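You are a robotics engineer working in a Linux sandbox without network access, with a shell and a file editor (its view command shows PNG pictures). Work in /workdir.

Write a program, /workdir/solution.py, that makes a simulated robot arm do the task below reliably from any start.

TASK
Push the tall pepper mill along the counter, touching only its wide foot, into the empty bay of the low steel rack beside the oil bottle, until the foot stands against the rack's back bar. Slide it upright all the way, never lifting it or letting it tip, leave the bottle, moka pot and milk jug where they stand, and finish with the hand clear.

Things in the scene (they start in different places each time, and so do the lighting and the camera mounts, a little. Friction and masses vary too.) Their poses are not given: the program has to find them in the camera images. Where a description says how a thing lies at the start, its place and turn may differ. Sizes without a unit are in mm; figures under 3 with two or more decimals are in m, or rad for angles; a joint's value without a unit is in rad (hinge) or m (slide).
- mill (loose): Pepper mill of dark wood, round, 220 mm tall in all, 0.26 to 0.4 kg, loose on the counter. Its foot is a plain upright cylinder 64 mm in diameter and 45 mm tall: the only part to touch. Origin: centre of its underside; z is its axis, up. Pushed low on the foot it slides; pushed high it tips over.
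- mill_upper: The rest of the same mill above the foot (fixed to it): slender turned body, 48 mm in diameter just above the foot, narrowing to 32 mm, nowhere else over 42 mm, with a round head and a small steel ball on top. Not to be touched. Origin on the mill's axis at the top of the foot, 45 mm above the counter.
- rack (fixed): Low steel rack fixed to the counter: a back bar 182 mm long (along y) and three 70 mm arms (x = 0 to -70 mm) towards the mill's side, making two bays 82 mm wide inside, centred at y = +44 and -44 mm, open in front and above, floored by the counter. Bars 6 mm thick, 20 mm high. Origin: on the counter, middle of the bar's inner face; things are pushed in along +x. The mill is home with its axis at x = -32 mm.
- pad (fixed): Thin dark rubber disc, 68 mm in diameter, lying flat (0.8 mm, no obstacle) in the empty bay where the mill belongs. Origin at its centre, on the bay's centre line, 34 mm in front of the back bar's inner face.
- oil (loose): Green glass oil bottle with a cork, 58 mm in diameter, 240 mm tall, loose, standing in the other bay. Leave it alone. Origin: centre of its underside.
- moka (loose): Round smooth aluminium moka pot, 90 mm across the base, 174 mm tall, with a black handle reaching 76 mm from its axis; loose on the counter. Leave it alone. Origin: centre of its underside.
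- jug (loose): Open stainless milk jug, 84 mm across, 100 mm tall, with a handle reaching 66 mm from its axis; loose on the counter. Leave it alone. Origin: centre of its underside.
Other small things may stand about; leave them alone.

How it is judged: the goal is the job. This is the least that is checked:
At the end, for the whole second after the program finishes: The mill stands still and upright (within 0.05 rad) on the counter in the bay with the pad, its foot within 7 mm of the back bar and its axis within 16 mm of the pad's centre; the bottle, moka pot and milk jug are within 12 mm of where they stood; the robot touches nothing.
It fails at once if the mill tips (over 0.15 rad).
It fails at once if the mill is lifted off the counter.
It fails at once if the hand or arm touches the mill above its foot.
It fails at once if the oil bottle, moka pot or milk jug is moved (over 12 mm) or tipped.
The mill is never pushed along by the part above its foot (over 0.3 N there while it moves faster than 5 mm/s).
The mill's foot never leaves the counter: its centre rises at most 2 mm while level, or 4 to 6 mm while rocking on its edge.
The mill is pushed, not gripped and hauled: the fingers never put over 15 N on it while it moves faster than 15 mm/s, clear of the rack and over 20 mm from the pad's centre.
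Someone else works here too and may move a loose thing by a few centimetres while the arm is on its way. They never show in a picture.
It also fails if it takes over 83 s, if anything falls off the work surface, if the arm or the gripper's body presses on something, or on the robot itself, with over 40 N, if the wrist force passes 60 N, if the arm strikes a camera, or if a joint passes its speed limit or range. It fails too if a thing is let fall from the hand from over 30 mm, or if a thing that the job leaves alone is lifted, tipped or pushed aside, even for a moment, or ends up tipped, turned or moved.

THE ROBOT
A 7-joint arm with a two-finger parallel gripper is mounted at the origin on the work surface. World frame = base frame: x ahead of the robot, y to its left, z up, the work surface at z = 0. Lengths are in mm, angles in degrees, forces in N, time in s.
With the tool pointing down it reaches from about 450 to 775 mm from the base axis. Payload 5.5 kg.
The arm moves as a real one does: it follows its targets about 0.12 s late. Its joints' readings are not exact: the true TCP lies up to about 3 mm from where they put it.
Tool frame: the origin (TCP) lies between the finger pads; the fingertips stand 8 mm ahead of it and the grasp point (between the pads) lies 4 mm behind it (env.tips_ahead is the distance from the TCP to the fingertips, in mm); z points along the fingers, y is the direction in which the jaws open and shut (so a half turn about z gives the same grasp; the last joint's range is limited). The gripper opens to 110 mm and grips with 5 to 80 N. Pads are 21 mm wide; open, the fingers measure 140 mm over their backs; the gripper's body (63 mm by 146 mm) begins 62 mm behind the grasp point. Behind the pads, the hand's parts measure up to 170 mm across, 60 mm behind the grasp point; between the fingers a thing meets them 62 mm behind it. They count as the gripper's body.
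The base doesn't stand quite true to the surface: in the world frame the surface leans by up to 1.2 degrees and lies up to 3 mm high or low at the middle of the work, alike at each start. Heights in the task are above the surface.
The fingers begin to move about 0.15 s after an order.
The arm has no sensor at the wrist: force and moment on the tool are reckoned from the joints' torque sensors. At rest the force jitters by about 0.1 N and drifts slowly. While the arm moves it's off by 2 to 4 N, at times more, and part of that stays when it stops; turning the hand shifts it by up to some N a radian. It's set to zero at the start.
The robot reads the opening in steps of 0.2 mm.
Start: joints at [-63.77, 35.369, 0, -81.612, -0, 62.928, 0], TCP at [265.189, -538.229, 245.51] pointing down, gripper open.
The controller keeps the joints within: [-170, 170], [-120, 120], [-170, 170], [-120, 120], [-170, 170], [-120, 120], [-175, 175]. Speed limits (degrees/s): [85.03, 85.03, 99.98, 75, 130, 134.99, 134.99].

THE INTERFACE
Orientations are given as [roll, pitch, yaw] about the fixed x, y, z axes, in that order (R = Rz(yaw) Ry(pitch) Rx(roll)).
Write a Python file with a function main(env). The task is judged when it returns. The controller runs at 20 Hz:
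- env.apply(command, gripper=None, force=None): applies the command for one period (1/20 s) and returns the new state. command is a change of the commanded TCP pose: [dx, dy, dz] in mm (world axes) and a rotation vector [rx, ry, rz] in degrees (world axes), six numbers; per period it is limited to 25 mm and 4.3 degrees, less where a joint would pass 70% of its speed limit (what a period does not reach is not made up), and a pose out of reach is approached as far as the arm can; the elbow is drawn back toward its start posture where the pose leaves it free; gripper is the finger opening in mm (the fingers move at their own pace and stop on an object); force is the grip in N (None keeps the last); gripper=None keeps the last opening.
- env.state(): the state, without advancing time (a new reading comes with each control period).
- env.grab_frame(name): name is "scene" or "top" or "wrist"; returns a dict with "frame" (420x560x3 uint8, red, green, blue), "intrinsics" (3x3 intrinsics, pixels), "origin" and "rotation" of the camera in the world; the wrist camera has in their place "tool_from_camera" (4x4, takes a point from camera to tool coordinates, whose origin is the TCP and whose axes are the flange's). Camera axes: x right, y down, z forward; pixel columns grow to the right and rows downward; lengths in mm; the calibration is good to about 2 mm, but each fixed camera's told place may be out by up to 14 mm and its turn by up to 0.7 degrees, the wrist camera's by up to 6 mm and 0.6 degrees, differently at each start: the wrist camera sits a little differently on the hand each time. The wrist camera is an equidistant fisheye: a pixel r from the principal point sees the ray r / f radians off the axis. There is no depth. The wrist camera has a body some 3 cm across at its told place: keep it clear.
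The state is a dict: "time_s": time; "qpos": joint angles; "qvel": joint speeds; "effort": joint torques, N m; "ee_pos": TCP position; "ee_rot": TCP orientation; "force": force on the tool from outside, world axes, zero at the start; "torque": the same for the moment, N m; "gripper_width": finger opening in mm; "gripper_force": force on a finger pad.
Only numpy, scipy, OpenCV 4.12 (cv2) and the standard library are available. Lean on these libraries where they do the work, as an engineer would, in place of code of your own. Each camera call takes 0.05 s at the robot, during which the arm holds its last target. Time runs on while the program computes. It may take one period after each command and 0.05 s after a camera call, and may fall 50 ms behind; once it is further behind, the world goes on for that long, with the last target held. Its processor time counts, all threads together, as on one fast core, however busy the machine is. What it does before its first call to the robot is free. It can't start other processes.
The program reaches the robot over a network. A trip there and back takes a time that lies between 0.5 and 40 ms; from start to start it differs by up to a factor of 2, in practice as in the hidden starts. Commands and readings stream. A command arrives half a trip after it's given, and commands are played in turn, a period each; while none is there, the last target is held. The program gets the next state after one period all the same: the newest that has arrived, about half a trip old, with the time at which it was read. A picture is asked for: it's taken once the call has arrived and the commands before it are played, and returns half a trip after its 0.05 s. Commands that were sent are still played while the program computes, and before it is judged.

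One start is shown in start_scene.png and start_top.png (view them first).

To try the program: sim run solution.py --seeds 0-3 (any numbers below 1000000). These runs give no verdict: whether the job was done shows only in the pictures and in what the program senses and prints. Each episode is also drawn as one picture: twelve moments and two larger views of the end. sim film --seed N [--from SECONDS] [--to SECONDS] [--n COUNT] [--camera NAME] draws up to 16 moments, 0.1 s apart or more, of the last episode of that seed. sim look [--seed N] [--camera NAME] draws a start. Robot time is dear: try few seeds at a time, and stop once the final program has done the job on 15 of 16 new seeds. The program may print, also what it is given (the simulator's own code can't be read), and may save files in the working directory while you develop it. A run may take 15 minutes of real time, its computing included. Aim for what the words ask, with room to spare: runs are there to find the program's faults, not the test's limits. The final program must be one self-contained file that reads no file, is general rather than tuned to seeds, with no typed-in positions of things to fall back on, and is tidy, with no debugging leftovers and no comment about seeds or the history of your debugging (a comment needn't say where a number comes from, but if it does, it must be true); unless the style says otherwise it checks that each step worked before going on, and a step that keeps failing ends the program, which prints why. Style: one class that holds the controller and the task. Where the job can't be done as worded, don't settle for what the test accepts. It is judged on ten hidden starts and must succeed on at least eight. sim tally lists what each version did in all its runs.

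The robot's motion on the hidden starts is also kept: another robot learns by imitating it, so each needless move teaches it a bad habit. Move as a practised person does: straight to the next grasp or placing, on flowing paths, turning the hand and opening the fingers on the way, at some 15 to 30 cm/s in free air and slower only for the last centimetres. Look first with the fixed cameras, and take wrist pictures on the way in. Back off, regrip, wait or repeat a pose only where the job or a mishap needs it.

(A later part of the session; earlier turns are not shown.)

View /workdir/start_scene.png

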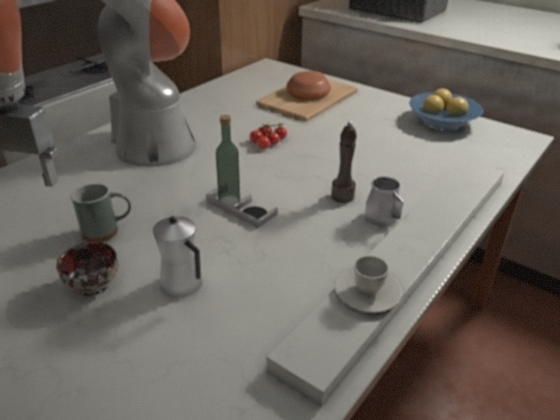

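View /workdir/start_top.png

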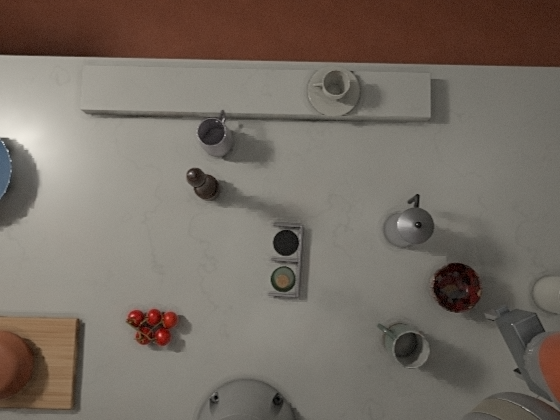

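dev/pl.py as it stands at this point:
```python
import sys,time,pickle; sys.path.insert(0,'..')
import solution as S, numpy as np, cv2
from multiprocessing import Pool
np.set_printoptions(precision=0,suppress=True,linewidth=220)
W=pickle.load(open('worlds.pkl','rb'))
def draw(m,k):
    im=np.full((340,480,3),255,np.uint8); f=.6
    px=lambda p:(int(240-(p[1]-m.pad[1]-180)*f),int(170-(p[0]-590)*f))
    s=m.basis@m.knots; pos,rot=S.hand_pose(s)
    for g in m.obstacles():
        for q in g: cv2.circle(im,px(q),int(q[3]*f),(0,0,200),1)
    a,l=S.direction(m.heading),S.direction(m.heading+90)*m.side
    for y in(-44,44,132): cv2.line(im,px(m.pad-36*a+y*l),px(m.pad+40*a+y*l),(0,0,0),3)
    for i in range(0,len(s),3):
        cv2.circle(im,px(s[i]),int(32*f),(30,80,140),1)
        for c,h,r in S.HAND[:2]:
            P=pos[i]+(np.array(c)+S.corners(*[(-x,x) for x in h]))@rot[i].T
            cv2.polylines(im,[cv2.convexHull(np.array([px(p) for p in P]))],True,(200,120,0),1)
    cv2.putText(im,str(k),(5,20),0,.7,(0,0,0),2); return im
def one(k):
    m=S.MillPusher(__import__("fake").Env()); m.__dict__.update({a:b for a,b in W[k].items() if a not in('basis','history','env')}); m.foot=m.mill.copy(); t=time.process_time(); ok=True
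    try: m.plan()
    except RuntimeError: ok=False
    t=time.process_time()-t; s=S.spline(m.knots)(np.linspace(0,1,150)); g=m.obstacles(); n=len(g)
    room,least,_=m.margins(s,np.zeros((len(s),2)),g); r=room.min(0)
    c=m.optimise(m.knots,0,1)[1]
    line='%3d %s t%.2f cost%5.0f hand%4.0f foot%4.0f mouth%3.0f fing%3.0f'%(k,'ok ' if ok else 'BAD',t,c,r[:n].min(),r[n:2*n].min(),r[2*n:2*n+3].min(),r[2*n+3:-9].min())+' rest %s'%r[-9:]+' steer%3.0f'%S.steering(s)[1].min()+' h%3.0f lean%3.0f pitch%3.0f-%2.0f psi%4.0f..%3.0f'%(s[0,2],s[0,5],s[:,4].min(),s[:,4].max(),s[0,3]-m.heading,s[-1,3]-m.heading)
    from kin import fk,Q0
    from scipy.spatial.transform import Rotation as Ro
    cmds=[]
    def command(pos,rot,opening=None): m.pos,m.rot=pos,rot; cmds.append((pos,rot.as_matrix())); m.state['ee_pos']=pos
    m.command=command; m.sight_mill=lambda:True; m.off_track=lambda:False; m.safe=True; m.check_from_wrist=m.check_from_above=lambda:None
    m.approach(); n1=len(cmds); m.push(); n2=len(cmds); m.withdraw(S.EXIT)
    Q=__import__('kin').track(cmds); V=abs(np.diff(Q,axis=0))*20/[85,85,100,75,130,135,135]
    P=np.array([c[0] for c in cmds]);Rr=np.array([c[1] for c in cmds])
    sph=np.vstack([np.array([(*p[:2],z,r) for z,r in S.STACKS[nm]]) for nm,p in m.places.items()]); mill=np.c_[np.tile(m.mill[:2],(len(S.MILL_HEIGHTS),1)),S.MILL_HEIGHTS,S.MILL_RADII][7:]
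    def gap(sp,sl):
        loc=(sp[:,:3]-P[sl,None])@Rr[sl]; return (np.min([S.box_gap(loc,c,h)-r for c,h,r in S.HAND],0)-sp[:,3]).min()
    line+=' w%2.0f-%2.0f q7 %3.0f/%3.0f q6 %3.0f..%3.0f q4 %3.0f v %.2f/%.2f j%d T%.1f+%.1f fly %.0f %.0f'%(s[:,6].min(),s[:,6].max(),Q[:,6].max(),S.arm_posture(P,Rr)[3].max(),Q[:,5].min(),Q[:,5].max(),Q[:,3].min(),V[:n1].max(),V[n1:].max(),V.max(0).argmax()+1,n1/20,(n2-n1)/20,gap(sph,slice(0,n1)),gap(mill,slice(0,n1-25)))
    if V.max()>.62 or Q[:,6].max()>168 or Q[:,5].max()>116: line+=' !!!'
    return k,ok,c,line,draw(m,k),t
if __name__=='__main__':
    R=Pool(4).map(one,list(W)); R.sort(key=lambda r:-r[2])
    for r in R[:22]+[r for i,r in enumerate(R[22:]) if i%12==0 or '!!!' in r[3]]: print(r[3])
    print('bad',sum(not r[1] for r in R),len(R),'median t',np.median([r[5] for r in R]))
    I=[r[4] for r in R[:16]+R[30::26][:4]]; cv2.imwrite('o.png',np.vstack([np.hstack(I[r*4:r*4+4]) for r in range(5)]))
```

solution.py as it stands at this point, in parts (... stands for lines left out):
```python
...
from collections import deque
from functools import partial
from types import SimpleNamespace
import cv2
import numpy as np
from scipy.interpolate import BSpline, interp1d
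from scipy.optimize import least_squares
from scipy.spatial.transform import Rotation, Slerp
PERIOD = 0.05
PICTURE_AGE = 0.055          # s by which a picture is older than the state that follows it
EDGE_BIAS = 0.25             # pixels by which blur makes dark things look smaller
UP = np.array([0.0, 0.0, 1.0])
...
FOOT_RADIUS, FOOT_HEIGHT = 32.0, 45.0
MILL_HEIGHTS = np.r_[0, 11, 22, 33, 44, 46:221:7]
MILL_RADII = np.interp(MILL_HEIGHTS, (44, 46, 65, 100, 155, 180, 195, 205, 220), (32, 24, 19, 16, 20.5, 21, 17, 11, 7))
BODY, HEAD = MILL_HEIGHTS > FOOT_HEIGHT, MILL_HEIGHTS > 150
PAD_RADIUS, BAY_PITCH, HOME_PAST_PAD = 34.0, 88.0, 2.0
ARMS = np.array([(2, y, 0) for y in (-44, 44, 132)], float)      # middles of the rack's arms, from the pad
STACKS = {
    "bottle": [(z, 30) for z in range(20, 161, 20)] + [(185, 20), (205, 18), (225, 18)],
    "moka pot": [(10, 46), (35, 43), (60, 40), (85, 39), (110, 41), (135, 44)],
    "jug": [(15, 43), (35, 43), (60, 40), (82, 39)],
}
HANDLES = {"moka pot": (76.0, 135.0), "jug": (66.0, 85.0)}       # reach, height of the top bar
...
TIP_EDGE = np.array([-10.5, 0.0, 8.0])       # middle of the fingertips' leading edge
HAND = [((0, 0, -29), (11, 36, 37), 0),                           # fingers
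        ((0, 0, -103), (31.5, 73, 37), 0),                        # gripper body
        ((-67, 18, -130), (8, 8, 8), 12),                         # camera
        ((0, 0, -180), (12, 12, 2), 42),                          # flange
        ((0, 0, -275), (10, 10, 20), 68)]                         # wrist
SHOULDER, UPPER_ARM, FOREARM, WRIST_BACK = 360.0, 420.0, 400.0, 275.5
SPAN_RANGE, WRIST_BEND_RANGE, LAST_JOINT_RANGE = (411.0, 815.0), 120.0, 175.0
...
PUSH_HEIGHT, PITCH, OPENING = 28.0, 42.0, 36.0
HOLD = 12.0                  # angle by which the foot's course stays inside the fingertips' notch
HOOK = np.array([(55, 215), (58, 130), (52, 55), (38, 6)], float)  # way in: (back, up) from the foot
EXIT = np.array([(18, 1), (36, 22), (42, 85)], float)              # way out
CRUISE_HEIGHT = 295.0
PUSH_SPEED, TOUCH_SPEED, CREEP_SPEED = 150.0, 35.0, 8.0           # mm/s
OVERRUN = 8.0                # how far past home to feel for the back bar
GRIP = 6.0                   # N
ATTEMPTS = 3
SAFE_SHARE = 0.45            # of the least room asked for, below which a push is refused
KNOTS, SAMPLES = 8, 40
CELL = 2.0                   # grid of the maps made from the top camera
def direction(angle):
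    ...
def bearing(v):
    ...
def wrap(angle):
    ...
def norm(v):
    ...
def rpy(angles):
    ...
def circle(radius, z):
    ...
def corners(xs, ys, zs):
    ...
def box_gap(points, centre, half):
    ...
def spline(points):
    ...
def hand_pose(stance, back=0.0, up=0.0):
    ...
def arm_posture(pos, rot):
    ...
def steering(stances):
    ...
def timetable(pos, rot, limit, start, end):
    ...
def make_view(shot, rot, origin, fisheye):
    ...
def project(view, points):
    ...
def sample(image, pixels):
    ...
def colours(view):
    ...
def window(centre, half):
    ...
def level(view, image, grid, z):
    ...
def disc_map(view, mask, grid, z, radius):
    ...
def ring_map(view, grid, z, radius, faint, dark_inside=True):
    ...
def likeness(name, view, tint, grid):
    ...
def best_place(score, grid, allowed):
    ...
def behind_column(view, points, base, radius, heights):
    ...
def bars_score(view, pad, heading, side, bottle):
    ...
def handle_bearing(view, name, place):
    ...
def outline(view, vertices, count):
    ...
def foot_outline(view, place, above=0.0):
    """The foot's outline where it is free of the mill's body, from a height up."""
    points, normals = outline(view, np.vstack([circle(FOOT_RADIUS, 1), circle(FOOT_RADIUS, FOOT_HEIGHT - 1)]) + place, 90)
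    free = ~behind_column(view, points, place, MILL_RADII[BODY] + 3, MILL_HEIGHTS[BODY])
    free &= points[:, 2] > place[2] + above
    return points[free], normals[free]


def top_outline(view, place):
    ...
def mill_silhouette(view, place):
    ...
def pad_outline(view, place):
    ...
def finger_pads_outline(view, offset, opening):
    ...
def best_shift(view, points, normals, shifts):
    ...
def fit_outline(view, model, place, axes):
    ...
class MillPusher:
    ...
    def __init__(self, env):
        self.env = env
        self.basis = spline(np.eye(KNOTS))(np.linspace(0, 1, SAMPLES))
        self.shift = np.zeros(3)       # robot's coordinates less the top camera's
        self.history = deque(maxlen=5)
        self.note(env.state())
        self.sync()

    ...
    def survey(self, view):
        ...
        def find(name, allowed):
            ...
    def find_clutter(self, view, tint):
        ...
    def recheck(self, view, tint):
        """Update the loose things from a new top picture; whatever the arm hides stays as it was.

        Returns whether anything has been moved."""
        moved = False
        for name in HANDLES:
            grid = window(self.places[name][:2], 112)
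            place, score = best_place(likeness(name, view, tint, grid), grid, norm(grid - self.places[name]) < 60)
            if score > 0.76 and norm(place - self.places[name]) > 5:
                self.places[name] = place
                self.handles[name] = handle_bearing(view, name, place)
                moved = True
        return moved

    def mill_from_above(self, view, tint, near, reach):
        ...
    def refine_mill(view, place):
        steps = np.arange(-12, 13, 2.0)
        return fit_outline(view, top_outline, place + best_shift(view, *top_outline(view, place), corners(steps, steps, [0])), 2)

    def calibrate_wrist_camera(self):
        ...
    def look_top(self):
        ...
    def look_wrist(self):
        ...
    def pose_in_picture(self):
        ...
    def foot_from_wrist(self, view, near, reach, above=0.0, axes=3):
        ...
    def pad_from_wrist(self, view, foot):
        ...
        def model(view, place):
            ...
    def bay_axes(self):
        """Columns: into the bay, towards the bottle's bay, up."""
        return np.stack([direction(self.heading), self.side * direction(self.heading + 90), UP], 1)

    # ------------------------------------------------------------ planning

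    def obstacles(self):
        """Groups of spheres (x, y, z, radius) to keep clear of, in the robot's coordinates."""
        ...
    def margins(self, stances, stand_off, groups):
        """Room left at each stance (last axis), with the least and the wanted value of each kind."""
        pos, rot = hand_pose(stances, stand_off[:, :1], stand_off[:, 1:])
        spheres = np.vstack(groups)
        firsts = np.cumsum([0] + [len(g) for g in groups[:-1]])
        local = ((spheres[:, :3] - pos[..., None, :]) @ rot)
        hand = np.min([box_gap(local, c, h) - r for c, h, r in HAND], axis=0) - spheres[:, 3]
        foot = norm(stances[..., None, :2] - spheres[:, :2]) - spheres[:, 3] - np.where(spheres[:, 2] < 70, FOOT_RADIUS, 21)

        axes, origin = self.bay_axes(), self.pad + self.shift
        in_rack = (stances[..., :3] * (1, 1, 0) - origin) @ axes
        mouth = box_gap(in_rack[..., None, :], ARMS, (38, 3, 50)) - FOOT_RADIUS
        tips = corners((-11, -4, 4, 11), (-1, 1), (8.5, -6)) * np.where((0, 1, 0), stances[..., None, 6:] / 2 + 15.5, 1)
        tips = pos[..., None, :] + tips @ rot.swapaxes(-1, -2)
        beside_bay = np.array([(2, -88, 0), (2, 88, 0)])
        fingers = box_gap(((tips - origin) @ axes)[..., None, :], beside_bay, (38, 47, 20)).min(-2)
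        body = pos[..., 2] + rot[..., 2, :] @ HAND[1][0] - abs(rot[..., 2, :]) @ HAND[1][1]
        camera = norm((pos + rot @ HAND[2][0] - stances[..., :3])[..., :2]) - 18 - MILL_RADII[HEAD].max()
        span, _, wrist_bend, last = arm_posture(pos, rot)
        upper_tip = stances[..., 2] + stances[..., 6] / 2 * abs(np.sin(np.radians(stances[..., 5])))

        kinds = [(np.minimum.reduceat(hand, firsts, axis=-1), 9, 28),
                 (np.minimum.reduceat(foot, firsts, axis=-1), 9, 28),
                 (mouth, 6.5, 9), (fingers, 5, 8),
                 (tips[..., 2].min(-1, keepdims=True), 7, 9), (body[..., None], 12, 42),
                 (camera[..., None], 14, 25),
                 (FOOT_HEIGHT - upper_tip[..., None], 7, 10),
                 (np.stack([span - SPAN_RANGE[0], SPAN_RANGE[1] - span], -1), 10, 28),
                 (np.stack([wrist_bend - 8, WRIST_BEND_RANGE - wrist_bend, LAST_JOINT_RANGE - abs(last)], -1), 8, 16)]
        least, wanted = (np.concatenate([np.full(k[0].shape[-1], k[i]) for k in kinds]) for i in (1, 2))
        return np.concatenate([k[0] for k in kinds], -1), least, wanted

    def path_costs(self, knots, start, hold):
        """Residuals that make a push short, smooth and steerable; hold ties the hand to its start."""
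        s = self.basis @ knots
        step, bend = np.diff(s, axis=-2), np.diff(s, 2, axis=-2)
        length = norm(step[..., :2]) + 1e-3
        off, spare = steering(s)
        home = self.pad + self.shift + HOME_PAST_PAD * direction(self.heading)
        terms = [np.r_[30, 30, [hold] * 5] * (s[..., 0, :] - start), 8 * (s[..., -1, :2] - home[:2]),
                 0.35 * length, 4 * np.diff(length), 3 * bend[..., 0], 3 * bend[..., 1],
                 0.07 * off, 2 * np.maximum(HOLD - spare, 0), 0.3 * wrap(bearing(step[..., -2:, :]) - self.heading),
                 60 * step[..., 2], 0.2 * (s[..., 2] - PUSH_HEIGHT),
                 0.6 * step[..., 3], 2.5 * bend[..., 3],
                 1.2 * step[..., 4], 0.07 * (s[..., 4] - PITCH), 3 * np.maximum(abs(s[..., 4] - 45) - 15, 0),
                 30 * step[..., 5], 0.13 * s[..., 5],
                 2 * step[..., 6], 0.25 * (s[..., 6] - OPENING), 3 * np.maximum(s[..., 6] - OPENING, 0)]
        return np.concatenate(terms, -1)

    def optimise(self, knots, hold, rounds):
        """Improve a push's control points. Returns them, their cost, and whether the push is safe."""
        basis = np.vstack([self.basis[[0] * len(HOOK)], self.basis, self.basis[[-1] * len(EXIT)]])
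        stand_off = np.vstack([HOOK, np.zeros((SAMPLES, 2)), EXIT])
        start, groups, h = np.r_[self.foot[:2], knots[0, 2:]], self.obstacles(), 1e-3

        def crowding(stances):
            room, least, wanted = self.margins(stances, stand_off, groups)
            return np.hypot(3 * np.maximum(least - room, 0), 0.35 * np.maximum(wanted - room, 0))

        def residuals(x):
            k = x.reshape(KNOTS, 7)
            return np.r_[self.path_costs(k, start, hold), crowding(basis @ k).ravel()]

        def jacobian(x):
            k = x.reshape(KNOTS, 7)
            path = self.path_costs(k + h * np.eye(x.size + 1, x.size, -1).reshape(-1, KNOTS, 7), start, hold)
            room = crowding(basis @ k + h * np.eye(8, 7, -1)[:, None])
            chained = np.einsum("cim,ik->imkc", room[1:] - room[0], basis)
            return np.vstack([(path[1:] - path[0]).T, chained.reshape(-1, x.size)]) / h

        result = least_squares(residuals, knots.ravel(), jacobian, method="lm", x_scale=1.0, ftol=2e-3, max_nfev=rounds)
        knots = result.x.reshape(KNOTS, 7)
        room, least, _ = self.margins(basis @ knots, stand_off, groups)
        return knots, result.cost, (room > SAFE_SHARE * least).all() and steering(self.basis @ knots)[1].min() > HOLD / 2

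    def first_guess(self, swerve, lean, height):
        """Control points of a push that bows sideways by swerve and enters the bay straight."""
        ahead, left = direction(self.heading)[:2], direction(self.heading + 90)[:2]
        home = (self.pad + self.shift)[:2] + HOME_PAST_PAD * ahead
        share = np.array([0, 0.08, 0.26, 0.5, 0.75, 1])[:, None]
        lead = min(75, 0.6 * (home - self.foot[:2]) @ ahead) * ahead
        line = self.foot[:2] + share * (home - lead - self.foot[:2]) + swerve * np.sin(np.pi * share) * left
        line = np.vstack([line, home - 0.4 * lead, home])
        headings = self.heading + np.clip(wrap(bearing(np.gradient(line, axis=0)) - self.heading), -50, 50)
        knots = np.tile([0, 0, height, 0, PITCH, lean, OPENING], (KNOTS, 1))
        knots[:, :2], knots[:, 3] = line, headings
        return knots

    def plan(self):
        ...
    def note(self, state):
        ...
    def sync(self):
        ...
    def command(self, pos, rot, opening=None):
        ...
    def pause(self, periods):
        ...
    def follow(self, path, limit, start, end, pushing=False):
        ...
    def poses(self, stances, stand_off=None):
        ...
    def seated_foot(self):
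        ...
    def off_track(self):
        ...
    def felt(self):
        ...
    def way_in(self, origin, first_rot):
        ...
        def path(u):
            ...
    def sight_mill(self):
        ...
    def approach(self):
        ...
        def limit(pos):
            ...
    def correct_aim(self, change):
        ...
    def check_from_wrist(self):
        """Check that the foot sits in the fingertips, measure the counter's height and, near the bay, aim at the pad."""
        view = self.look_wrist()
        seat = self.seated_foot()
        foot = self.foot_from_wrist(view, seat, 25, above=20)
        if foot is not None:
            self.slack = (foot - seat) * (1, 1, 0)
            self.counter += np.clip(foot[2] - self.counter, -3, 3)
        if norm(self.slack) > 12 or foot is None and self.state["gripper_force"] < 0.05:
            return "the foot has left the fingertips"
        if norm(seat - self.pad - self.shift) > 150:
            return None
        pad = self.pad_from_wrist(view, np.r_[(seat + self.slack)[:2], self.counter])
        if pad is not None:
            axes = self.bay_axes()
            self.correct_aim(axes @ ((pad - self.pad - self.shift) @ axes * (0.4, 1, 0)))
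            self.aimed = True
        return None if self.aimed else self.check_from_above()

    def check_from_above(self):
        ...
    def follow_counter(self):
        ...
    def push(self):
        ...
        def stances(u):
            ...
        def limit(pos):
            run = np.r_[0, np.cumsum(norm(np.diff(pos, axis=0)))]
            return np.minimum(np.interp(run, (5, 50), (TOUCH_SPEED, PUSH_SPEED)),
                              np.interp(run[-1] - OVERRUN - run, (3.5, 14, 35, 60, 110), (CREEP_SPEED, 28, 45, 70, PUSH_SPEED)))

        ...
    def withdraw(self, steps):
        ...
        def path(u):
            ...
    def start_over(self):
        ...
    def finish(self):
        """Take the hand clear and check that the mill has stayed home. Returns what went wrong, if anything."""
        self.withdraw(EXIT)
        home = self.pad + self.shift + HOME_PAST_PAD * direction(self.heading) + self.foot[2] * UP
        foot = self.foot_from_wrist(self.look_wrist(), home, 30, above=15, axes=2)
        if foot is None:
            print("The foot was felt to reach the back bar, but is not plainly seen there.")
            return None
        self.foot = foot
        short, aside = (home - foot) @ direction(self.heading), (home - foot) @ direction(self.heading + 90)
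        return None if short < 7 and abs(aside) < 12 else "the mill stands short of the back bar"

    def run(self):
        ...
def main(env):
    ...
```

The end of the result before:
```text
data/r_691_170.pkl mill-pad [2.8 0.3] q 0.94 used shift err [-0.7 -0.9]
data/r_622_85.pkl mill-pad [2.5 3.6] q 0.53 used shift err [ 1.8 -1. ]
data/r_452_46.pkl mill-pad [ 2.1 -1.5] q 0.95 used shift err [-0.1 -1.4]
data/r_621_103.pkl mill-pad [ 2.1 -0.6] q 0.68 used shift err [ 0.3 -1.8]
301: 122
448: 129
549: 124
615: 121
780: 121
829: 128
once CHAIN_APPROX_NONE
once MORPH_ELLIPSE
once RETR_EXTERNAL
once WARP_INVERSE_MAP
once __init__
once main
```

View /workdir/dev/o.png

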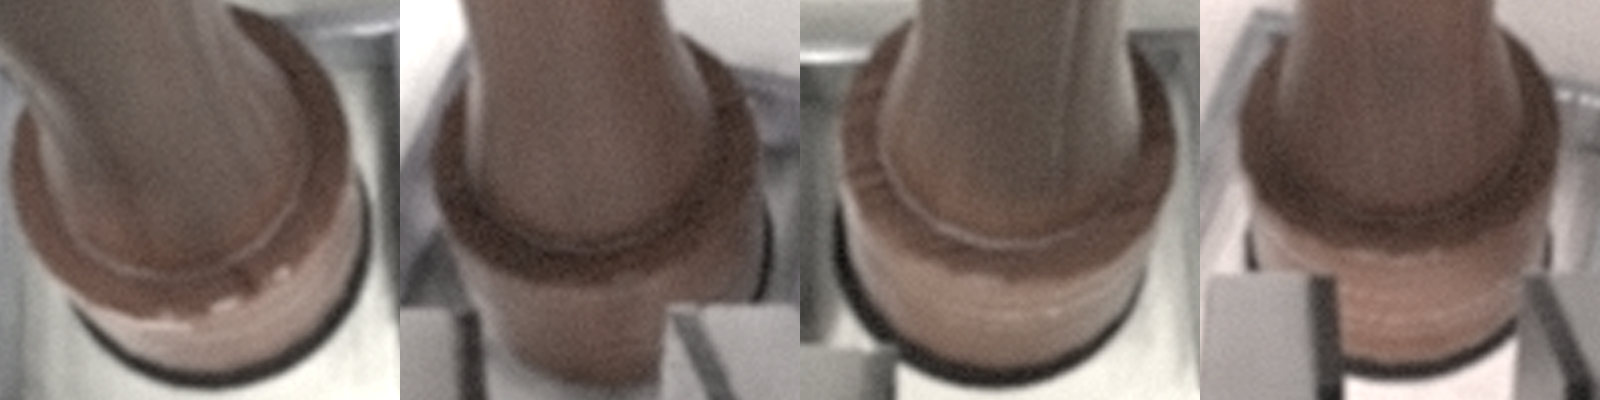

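```bash
cd /workdir && cp solution.py dev/v7.py && python3 - <<'E'
s=open('solution.py').read()
def rep(a,b):
    global s
    assert s.count(a)==1,(s.count(a),a)
    s=s.replace(a,b)
rep('''        self.shift = np.zeros(3)       # robot's coordinates less the top camera's
        self.history = deque(maxlen=5)
        self.note(env.state())
        self.sync()
''','''
        # The scene, in the top camera's coordinates.
        self.mill = self.pad = self.clutter = None
        self.places, self.handles = {}, {}       # of the things to leave alone
        self.heading = self.side = None          # direction into the bay; 1 if the bottle is to its left, else -1
        self.shift = np.zeros(3)                 # robot's coordinates less the top camera's

        # The push, in the robot's coordinates.
        self.foot = None                         # middle of the foot's underside
        self.knots = None                        # control points of the planned stances
        self.slack = np.zeros(3)                 # how far the foot is seen from its seat in the fingertips
        self.counter = 0.0                       # height of the counter under the foot
        self.safe = self.sighted = self.aimed = False      # plan has room; wrist camera has seen foot, pad

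        # The robot.
        self.mount = None                        # tool from wrist camera
        self.state, self.history = None, deque(maxlen=5)
        self.pos = self.rot = self.trail = None  # commanded pose, and the last commanded places
        self.note(env.state())
        self.sync()
''')
rep('''    points, normals = outline(view, np.vstack([circle(FOOT_RADIUS, 1), circle(FOOT_RADIUS, FOOT_HEIGHT - 1)]) + place, 90)
''','''    rims = np.vstack([circle(FOOT_RADIUS, 1), circle(FOOT_RADIUS, FOOT_HEIGHT - 1)])
    points, normals = outline(view, rims + place, 90)
''')
rep('''        return fit_outline(view, top_outline, place + best_shift(view, *top_outline(view, place), corners(steps, steps, [0])), 2)
''','''        start = place + best_shift(view, *top_outline(view, place), corners(steps, steps, [0]))
        return fit_outline(view, top_outline, start, 2)
''')
rep('''        foot = norm(stances[..., None, :2] - spheres[:, :2]) - spheres[:, 3] - np.where(spheres[:, 2] < 70, FOOT_RADIUS, 21)
''','''        girth = np.where(spheres[:, 2] < 70, FOOT_RADIUS, MILL_RADII[HEAD].max())
        mill = norm(stances[..., None, :2] - spheres[:, :2]) - spheres[:, 3] - girth
''')
rep("(np.minimum.reduceat(foot, firsts","(np.minimum.reduceat(mill, firsts")
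rep('''        return knots, result.cost, (room > SAFE_SHARE * least).all() and steering(self.basis @ knots)[1].min() > HOLD / 2
''','''        _, spare = steering(self.basis @ knots)
        return knots, result.cost, (room > SAFE_SHARE * least).all() and spare.min() > HOLD / 2
''')
rep('''"""Check that the foot sits in the fingertips, measure the counter's height and, near the bay, aim at the pad."""''',
    '''"""Check that the foot sits in the fingertips, measure the counter's height and aim at the pad."""''')
rep('''            return np.minimum(np.interp(run, (5, 50), (TOUCH_SPEED, PUSH_SPEED)),
                              np.interp(run[-1] - OVERRUN - run, (3.5, 14, 35, 60, 110), (CREEP_SPEED, 28, 45, 70, PUSH_SPEED)))
''','''            to_home = run[-1] - OVERRUN - run
            return np.minimum(np.interp(run, (5, 50), (TOUCH_SPEED, PUSH_SPEED)),
                              np.interp(to_home, (3.5, 14, 35, 60, 110), (CREEP_SPEED, 28, 45, 70, PUSH_SPEED)))
''')
rep('''"""Update the loose things from a new top picture; whatever the arm hides stays as it was.''',
    '''"""Update the moka pot and jug from a new top picture; whatever the arm hides stays as it was.''')
rep('''        return np.stack([direction(self.heading), self.side * direction(self.heading + 90), UP], 1)
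''','''        return np.stack([direction(self.heading), self.side * direction(self.heading + 90), UP], 1)

    def home(self):
        """Where the mill's axis stands when its foot is against the back bar, in the robot's coordinates."""
        return self.pad + self.shift + HOME_PAST_PAD * direction(self.heading)
''')
rep('''        home = self.pad + self.shift + HOME_PAST_PAD * direction(self.heading)
        terms = [np.r_[30, 30, [hold] * 5] * (s[..., 0, :] - start), 8 * (s[..., -1, :2] - home[:2]),''',
'''        terms = [np.r_[30, 30, [hold] * 5] * (s[..., 0, :] - start), 8 * (s[..., -1, :2] - self.home()[:2]),''')
rep('''        home = (self.pad + self.shift)[:2] + HOME_PAST_PAD * ahead
''','''        home = self.home()[:2]
''')
rep('''        home = self.pad + self.shift + HOME_PAST_PAD * direction(self.heading) + self.foot[2] * UP
        foot = self.foot_from_wrist(self.look_wrist(), home, 30, above=15, axes=2)
        if foot is None:
            print("The foot was felt to reach the back bar, but is not plainly seen there.")
            return None
        self.foot = foot
        short, aside = (home - foot) @ direction(self.heading), (home - foot) @ direction(self.heading + 90)
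        return None if short < 7 and abs(aside) < 12 else "the mill stands short of the back bar"
''','''        home = self.home() + self.foot[2] * UP
        foot = self.foot_from_wrist(self.look_wrist(), home, 30, above=15, axes=2)
        if foot is None:
            view = self.look_top()
            mill = self.mill_from_above(view, colours(view), self.pad, 30)
            if mill is None:
                raise RuntimeError("the foot was felt to reach the back bar, but no camera plainly sees it there")
            foot = mill + self.shift + self.foot[2] * UP
        self.foot = foot
        short, aside, _ = (home - foot) @ self.bay_axes()
        return None if short < 7 and abs(aside) < 12 else "the mill is not home against the back bar"
''')
rep('''        local = ((spheres[:, :3] - pos[..., None, :]) @ rot)
''','''        local = (spheres[:, :3] - pos[..., None, :]) @ rot
''')
rep('''        kinds = [(np.minimum.reduceat(hand, firsts, axis=-1), 9, 28),
                 (np.minimum.reduceat(mill, firsts, axis=-1), 9, 28),
                 (mouth, 6.5, 9), (fingers, 5, 8),
                 (tips[..., 2].min(-1, keepdims=True), 7, 9), (body[..., None], 12, 42),
                 (camera[..., None], 14, 25),
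                 (FOOT_HEIGHT - upper_tip[..., None], 7, 10),
''','''        kinds = [(np.minimum.reduceat(hand, firsts, axis=-1), 9, 28),                       # hand from things
                 (np.minimum.reduceat(mill, firsts, axis=-1), 9, 28),                       # mill from things
                 (mouth, 6.5, 9), (fingers, 5, 8),                                          # from the rack
                 (tips[..., 2].min(-1, keepdims=True), 7, 9), (body[..., None], 12, 42),    # above the counter
                 (camera[..., None], 14, 25),                                               # from the mill's head
                 (FOOT_HEIGHT - upper_tip[..., None], 7, 10),                               # below the foot's rim
''')
rep('''        terms = [np.r_[30, 30, [hold] * 5] * (s[..., 0, :] - start), 8 * (s[..., -1, :2] - self.home()[:2]),
                 0.35 * length, 4 * np.diff(length), 3 * bend[..., 0], 3 * bend[..., 1],
                 0.07 * off, 2 * np.maximum(HOLD - spare, 0), 0.3 * wrap(bearing(step[..., -2:, :]) - self.heading),
                 60 * step[..., 2], 0.2 * (s[..., 2] - PUSH_HEIGHT),
                 0.6 * step[..., 3], 2.5 * bend[..., 3],
                 1.2 * step[..., 4], 0.07 * (s[..., 4] - PITCH), 3 * np.maximum(abs(s[..., 4] - 45) - 15, 0),
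                 30 * step[..., 5], 0.13 * s[..., 5],
                 2 * step[..., 6], 0.25 * (s[..., 6] - OPENING), 3 * np.maximum(s[..., 6] - OPENING, 0)]
        return np.concatenate(terms, -1)
''','''        ends = [np.r_[30, 30, [hold] * 5] * (s[..., 0, :] - start), 8 * (s[..., -1, :2] - self.home()[:2])]
        course = [0.35 * length, 4 * np.diff(length), 3 * bend[..., 0], 3 * bend[..., 1]]
        steer = [0.07 * off, 2 * np.maximum(HOLD - spare, 0), 0.3 * wrap(bearing(step[..., -2:, :]) - self.heading)]
        height = [60 * step[..., 2], 0.2 * (s[..., 2] - PUSH_HEIGHT)]
        heading = [0.6 * step[..., 3], 2.5 * bend[..., 3]]
        pitch = [1.2 * step[..., 4], 0.07 * (s[..., 4] - PITCH), 3 * np.maximum(abs(s[..., 4] - 45) - 15, 0)]
        lean = [30 * step[..., 5], 0.13 * s[..., 5]]
        opening = [2 * step[..., 6], 0.25 * (s[..., 6] - OPENING), 3 * np.maximum(s[..., 6] - OPENING, 0)]
        return np.concatenate(ends + course + steer + height + heading + pitch + lean + opening, -1)
''')
open('solution.py','w').write(s)
E
awk 'length>120{print FNR": "length}' solution.py; python3 -c "import solution"; cat dev/pl.py | head -60; cd dev; OMP_NUM_THREADS=1 timeout 900 python3 pl.py 2>&1 | tail -15
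```

```text
import sys,time,pickle; sys.path.insert(0,'..')
import solution as S, numpy as np, cv2
from multiprocessing import Pool
np.set_printoptions(precision=0,suppress=True,linewidth=220)
W=pickle.load(open('worlds.pkl','rb'))
def draw(m,k):
    im=np.full((340,480,3),255,np.uint8); f=.6
    px=lambda p:(int(240-(p[1]-m.pad[1]-180)*f),int(170-(p[0]-590)*f))
    s=m.basis@m.knots; pos,rot=S.hand_pose(s)
    for g in m.obstacles():
        for q in g: cv2.circle(im,px(q),int(q[3]*f),(0,0,200),1)
    a,l=S.direction(m.heading),S.direction(m.heading+90)*m.side
    for y in(-44,44,132): cv2.line(im,px(m.pad-36*a+y*l),px(m.pad+40*a+y*l),(0,0,0),3)
    for i in range(0,len(s),3):
        cv2.circle(im,px(s[i]),int(32*f),(30,80,140),1)
        for c,h,r in S.HAND[:2]:
            P=pos[i]+(np.array(c)+S.corners(*[(-x,x) for x in h]))@rot[i].T
            cv2.polylines(im,[cv2.convexHull(np.array([px(p) for p in P]))],True,(200,120,0),1)
    cv2.putText(im,str(k),(5,20),0,.7,(0,0,0),2); return im
def one(k):
    m=S.MillPusher(__import__("fake").Env()); m.__dict__.update({a:b for a,b in W[k].items() if a not in('basis','history','env')}); m.foot=m.mill.copy(); t=time.process_time(); ok=True
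    try: m.plan()
    except RuntimeError: ok=False
    t=time.process_time()-t; s=S.spline(m.knots)(np.linspace(0,1,150)); g=m.obstacles(); n=len(g)
    room,least,_=m.margins(s,np.zeros((len(s),2)),g); r=room.min(0)
    c=m.optimise(m.knots,0,1)[1]
    line='%3d %s t%.2f cost%5.0f hand%4.0f foot%4.0f mouth%3.0f fing%3.0f'%(k,'ok ' if ok else 'BAD',t,c,r[:n].min(),r[n:2*n].min(),r[2*n:2*n+3].min(),r[2*n+3:-9].min())+' rest %s'%r[-9:]+' steer%3.0f'%S.steering(s)[1].min()+' h%3.0f lean%3.0f pitch%3.0f-%2.0f psi%4.0f..%3.0f'%(s[0,2],s[0,5],s[:,4].min(),s[:,4].max(),s[0,3]-m.heading,s[-1,3]-m.heading)
    from kin import fk,Q0
    from scipy.spatial.transform import Rotation as Ro
    cmds=[]
    def command(pos,rot,opening=None): m.pos,m.rot=pos,rot; cmds.append((pos,rot.as_matrix())); m.state['ee_pos']=pos
    m.command=command; m.sight_mill=lambda:True; m.off_track=lambda:False; m.safe=True; m.check_from_wrist=m.check_from_above=lambda:None
    m.approach(); n1=len(cmds); m.push(); n2=len(cmds); m.withdraw(S.EXIT)
    Q=__import__('kin').track(cmds); V=abs(np.diff(Q,axis=0))*20/[85,85,100,75,130,135,135]
    P=np.array([c[0] for c in cmds]);Rr=np.array([c[1] for c in cmds])
    sph=np.vstack([np.array([(*p[:2],z,r) for z,r in S.STACKS[nm]]) for nm,p in m.places.items()]); mill=np.c_[np.tile(m.mill[:2],(len(S.MILL_HEIGHTS),1)),S.MILL_HEIGHTS,S.MILL_RADII][7:]
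    def gap(sp,sl):
        loc=(sp[:,:3]-P[sl,None])@Rr[sl]; return (np.min([S.box_gap(loc,c,h)-r for c,h,r in S.HAND],0)-sp[:,3]).min()
    line+=' w%2.0f-%2.0f q7 %3.0f/%3.0f q6 %3.0f..%3.0f q4 %3.0f v %.2f/%.2f j%d T%.1f+%.1f fly %.0f %.0f'%(s[:,6].min(),s[:,6].max(),Q[:,6].max(),S.arm_posture(P,Rr)[3].max(),Q[:,5].min(),Q[:,5].max(),Q[:,3].min(),V[:n1].max(),V[n1:].max(),V.max(0).argmax()+1,n1/20,(n2-n1)/20,gap(sph,slice(0,n1)),gap(mill,slice(0,n1-25)))
    if V.max()>.62 or Q[:,6].max()>168 or Q[:,5].max()>116: line+=' !!!'
    return k,ok,c,line,draw(m,k),t
if __name__=='__main__':
    R=Pool(4).map(one,list(W)); R.sort(key=lambda r:-r[2])
    for r in R[:22]+[r for i,r in enumerate(R[22:]) if i%12==0 or '!!!' in r[3]]: print(r[3])
    print('bad',sum(not r[1] for r in R),len(R),'median t',np.median([r[5] for r in R]))
    I=[r[4] for r in R[:16]+R[30::26][:4]]; cv2.imwrite('o.png',np.vstack([np.hstack(I[r*4:r*4+4]) for r in range(5)]))
 78 ok  t0.07 cost  428 hand  25 foot  27 mouth  8 fing  7 rest [ 10.  45.  27.  16. 173.  46.  39.  44.  32.] steer 12 h 28 lean -4 pitch 37-45 psi   8..  1 w36-36 q7 128/143 q6  32.. 92 q4 -89 v 0.52/0.39 j4 T5.7+6.5 fly 43 45
112 ok  t0.08 cost  424 hand  24 foot  22 mouth  9 fing  6 rest [13. 55. 27. 17. 94. 61. 39. 37. 24.] steer 18 h 28 lean -1 pitch 37-41 psi  10..  2 w36-36 q7 138/151 q6  32..101 q4 -106 v 0.52/0.33 j4 T5.5+6.7 fly 42 45
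 54 ok  t0.10 cost  421 hand   9 foot  25 mouth  6 fing  3 rest [20. 61. 32.  8. 27. 97. 36. 36. 13.] steer 27 h 36 lean -2 pitch 39-42 psi -30..-12 w34-36 q7 148/162 q6  23..103 q4 -117 v 0.52/0.39 j4 T5.0+6.0 fly 43 49
 52 ok  t0.05 cost  419 hand  26 foot  29 mouth  6 fing  6 rest [ 13.  51.  41.  17. 155. 135.  49.  43.  27.] steer 29 h 28 lean  0 pitch 42-44 psi  25..  2 w36-36 q7 144/148 q6  47.. 96 q4 -100 v 0.51/0.27 j4 T5.5+6.7 fly 45 44
122 ok  t0.06 cost  410 hand  23 foot  21 mouth  9 fing  6 rest [ 13.  55.  29.  17. 105.  61.  38.  36.  27.] steer 22 h 28 lean -1 pitch 38-41 psi   4..  2 w36-36 q7 137/148 q6  30..102 q4 -104 v 0.52/0.33 j4 T5.5+6.5 fly 48 45
 39 ok  t0.37 cost  355 hand  17 foot  24 mouth  6 fing  4 rest [10. 39. 30. 15. 34. 79. 44. 34. 14.] steer 19 h 29 lean  5 pitch 36-49 psi -25..-10 w31-36 q7 142/161 q6  32..106 q4 -117 v 0.52/0.38 j4 T5.1+6.0 fly 29 48
 21 ok  t0.06 cost  321 hand  29 foot  24 mouth  6 fing  5 rest [ 13.  55.  39.  17. 132. 216.  45.  55.  26.] steer 28 h 28 lean -0 pitch 42-42 psi  32..  4 w36-36 q7 147/149 q6  44.. 85 q4 -105 v 0.50/0.26 j1 T5.3+6.2 fly 120 45
 75 ok  t0.03 cost  261 hand  24 foot  23 mouth  9 fing  6 rest [ 13.  55.  40.  17.  67. 204.  39.  51.  19.] steer 33 h 28 lean  0 pitch 42-42 psi   6.. -2 w36-36 q7 152/156 q6  31.. 91 q4 -110 v 0.51/0.34 j4 T5.2+6.0 fly 60 45
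 22 ok  t0.04 cost  221 hand  26 foot  25 mouth  8 fing  8 rest [ 13.  55.  40.  17. 117. 137.  37.  45.  29.] steer 33 h 28 lean -0 pitch 42-42 psi  -9.. -0 w36-36 q7 140/146 q6  28.. 92 q4 -103 v 0.51/0.33 j4 T4.9+5.8 fly 76 46
 63 ok  t0.06 cost  195 hand  21 foot  34 mouth  7 fing  5 rest [ 12.  51.  36.  16. 172.  59.  42.  36.  32.] steer 26 h 28 lean -3 pitch 41-42 psi  -1..  6 w35-36 q7 136/143 q6  39..101 q4 -89 v 0.52/0.41 j4 T5.5+5.5 fly 45 44
 97 ok  t0.03 cost  162 hand  31 foot  33 mouth  9 fing  7 rest [ 13.  55.  40.  17. 152. 172.  42.  51.  31.] steer 34 h 28 lean -0 pitch 42-42 psi   1..  0 w36-36 q7 141/144 q6  36.. 86 q4 -98 v 0.49/0.29 j1 T5.1+5.4 fly 42 45
 61 ok  t0.14 cost  137 hand  32 foot  29 mouth  6 fing  5 rest [ 12.  51.  41.  16.  28. 247.  33.  72.  16.] steer 12 h 28 lean  2 pitch 42-43 psi  17..  3 w35-36 q7 158/159 q6  27.. 69 q4 -116 v 0.60/0.30 j1 T4.4+5.0 fly 162 48
 53 ok  t0.08 cost  106 hand  22 foot  21 mouth  8 fing  7 rest [ 13.  55.  32.  17.  39. 109.  37.  37.  16.] steer 21 h 28 lean -0 pitch 39-42 psi -50..  1 w36-36 q7 151/159 q6  27..103 q4 -116 v 0.52/0.51 j4 T4.7+4.5 fly 32 48
137 ok  t0.14 cost   71 hand  24 foot  21 mouth  7 fing  5 rest [ 13.  53.  40.  17.  28. 298.  36.  70.  16.] steer 15 h 28 lean  1 pitch 42-42 psi  21..  3 w35-36 q7 157/159 q6  34.. 66 q4 -116 v 0.60/0.31 j1 T4.4+4.0 fly 99 48
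bad 2 132 median t 0.05534202750000006
```

```bash
cd /workdir && sim run solution.py --seeds 200-203
```

```text
seed 200: ran (12.32 s, 0.32 s of it while the program computed)
  peaks (forces smoothed over 0.04 s; joint_speed as a share of its limit): {'wrist_N': 4.9, 'joint_speed': 0.57}
  printed:
    The mill stands in its bay, against the back bar.
seed 201: ran (13.25 s, 0.24 s of it while the program computed)
  peaks (forces smoothed over 0.04 s; joint_speed as a share of its limit): {'wrist_N': 5.27, 'joint_speed': 0.53}
  printed:
    The mill stands in its bay, against the back bar.
seed 202: ran (14.72 s, 0.48 s of it while the program computed)
  peaks (forces smoothed over 0.04 s; joint_speed as a share of its limit): {'wrist_N': 5.4, 'joint_speed': 0.51}
  printed:
    The mill stands in its bay, against the back bar.
seed 203: ran (13.66 s, 0.34 s of it while the program computed)
  peaks (forces smoothed over 0.04 s; joint_speed as a share of its limit): {'wrist_N': 6.32, 'joint_speed': 0.52}; upsets: ['mill was moved 23 mm at 4.7 s']
  printed:
    The mill stands in its bay, against the back bar.
seed 200 drawn, picture: /workdir/pics/film_37_200.png
seed 201 drawn, picture: /workdir/pics/film_37_201.png
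seed 202 drawn, picture: /workdir/pics/film_37_202.png
seed 203 drawn, picture: /workdir/pics/film_37_203.png
4 run
```

View /workdir/pics/film_37_200.png

```bash
cd /workdir && cat > dev/ends.py <<'E'
import sys,cv2,numpy as np
rows=[]
for f in sys.argv[1:]:
    im=cv2.imread(f)[675:]; cv2.putText(im,f.split('_')[-1][:-4],(120,25),0,.9,(0,255,255),2); rows.append(im)
cv2.imwrite('/workdir/dev/ends.png',np.vstack(rows))
E
python3 dev/ends.py pics/film_37_20[123].png
```

View /workdir/dev/ends.png

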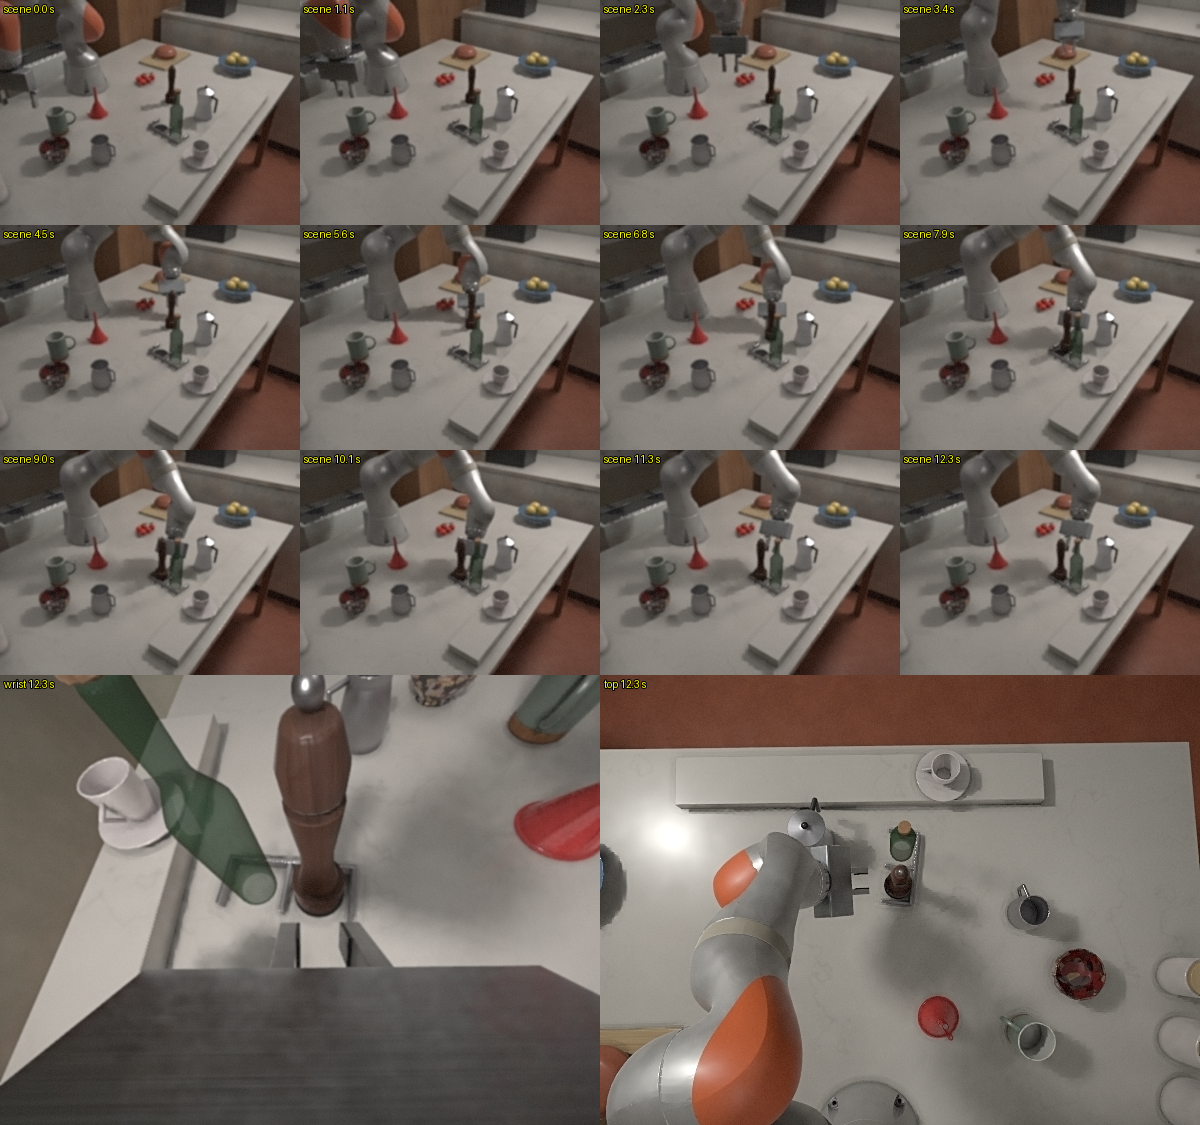

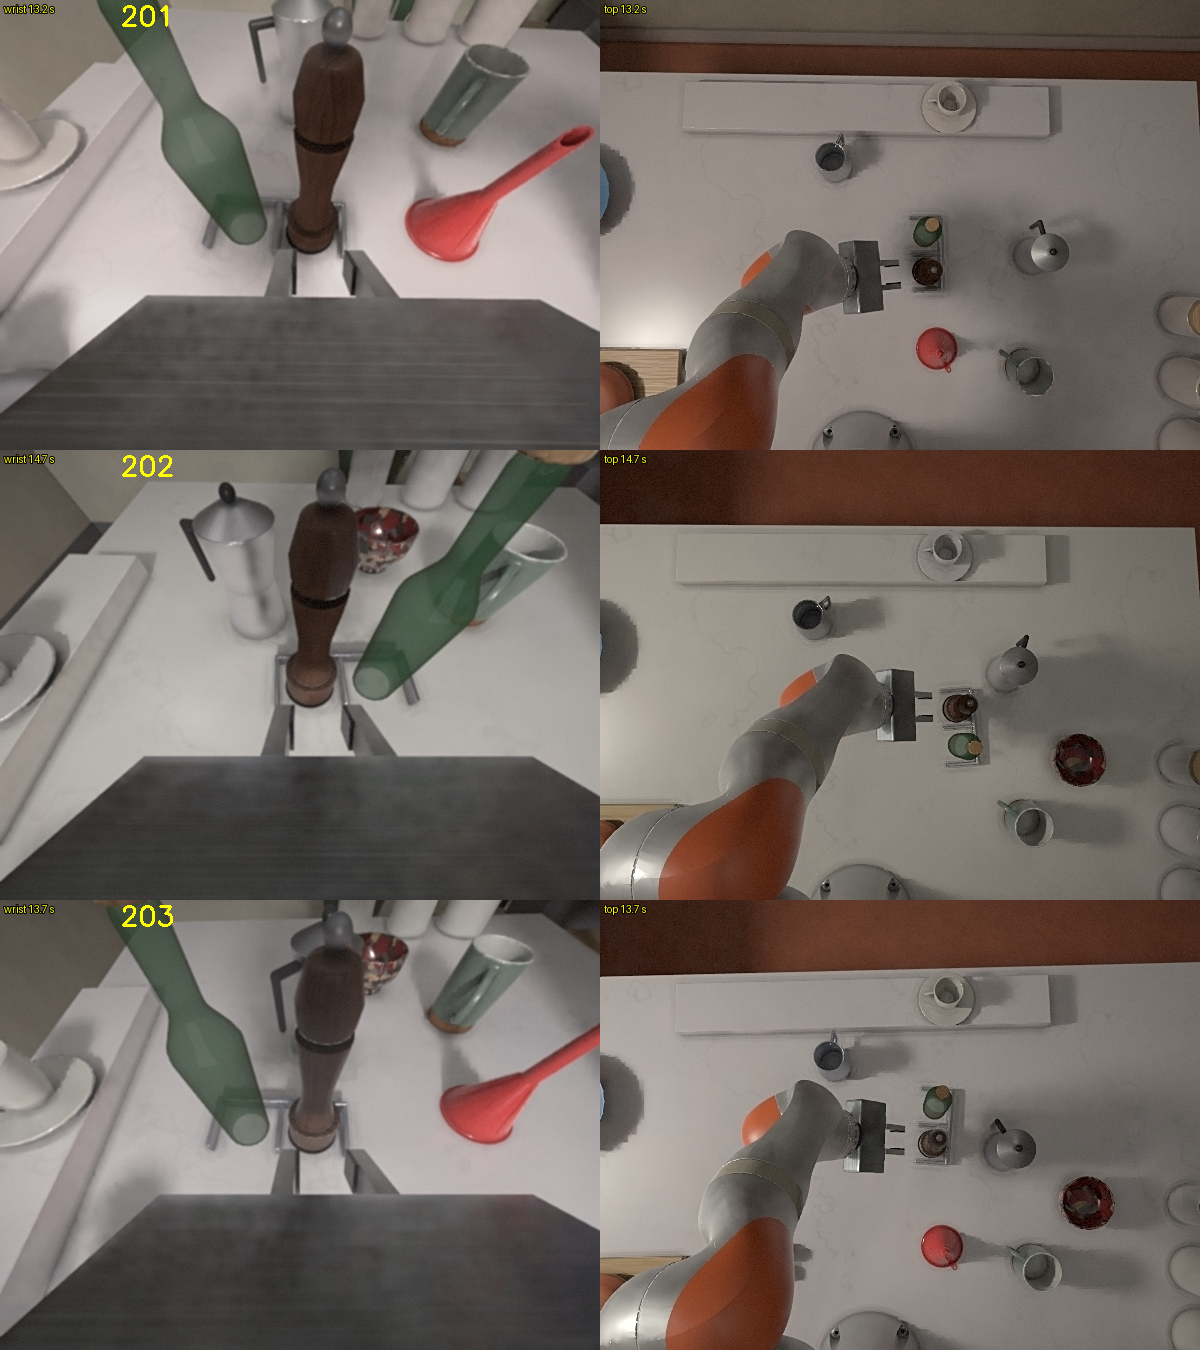

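```bash
cd /workdir && sim run solution.py --seeds 204-207 && python3 dev/ends.py $(ls pics/film_*_20[4-7].png)
```

View /workdir/dev/ends.png

```text
seed 204: ran (12.24 s, 0.26 s of it while the program computed)
  peaks (forces smoothed over 0.04 s; joint_speed as a share of its limit): {'wrist_N': 4.96, 'joint_speed': 0.52}
  printed:
    The mill stands in its bay, against the back bar.
seed 205: ran (12.4 s, 0.15 s of it while the program computed)
  peaks (forces smoothed over 0.04 s; joint_speed as a share of its limit): {'wrist_N': 4.67, 'joint_speed': 0.57}; upsets: ['mill was moved 21 mm at 3.7 s']
  printed:
    The mill stands in its bay, against the back bar.
seed 206: ran (14.27 s, 0.33 s of it while the program computed)
  peaks (forces smoothed over 0.04 s; joint_speed as a share of its limit): {'wrist_N': 4.89, 'joint_speed': 0.5}; upsets: ['mill was moved 22 mm at 4.3 s']
  printed:
    The mill stands in its bay, against the back bar.
seed 207: ran (12.87 s, 0.35 s of it while the program computed)
  peaks (forces smoothed over 0.04 s; joint_speed as a share of its limit): {'wrist_N': 4.99, 'joint_speed': 0.6}; upsets: ['mill was moved 16 mm at 3.1 s']
  printed:
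    The mill stands in its bay, against the back bar.
seed 204 drawn, picture: /workdir/pics/film_41_204.png
seed 205 drawn, picture: /workdir/pics/film_41_205.png
seed 206 drawn, picture: /workdir/pics/film_41_206.png
seed 207 drawn, picture: /workdir/pics/film_41_207.png
4 run
```

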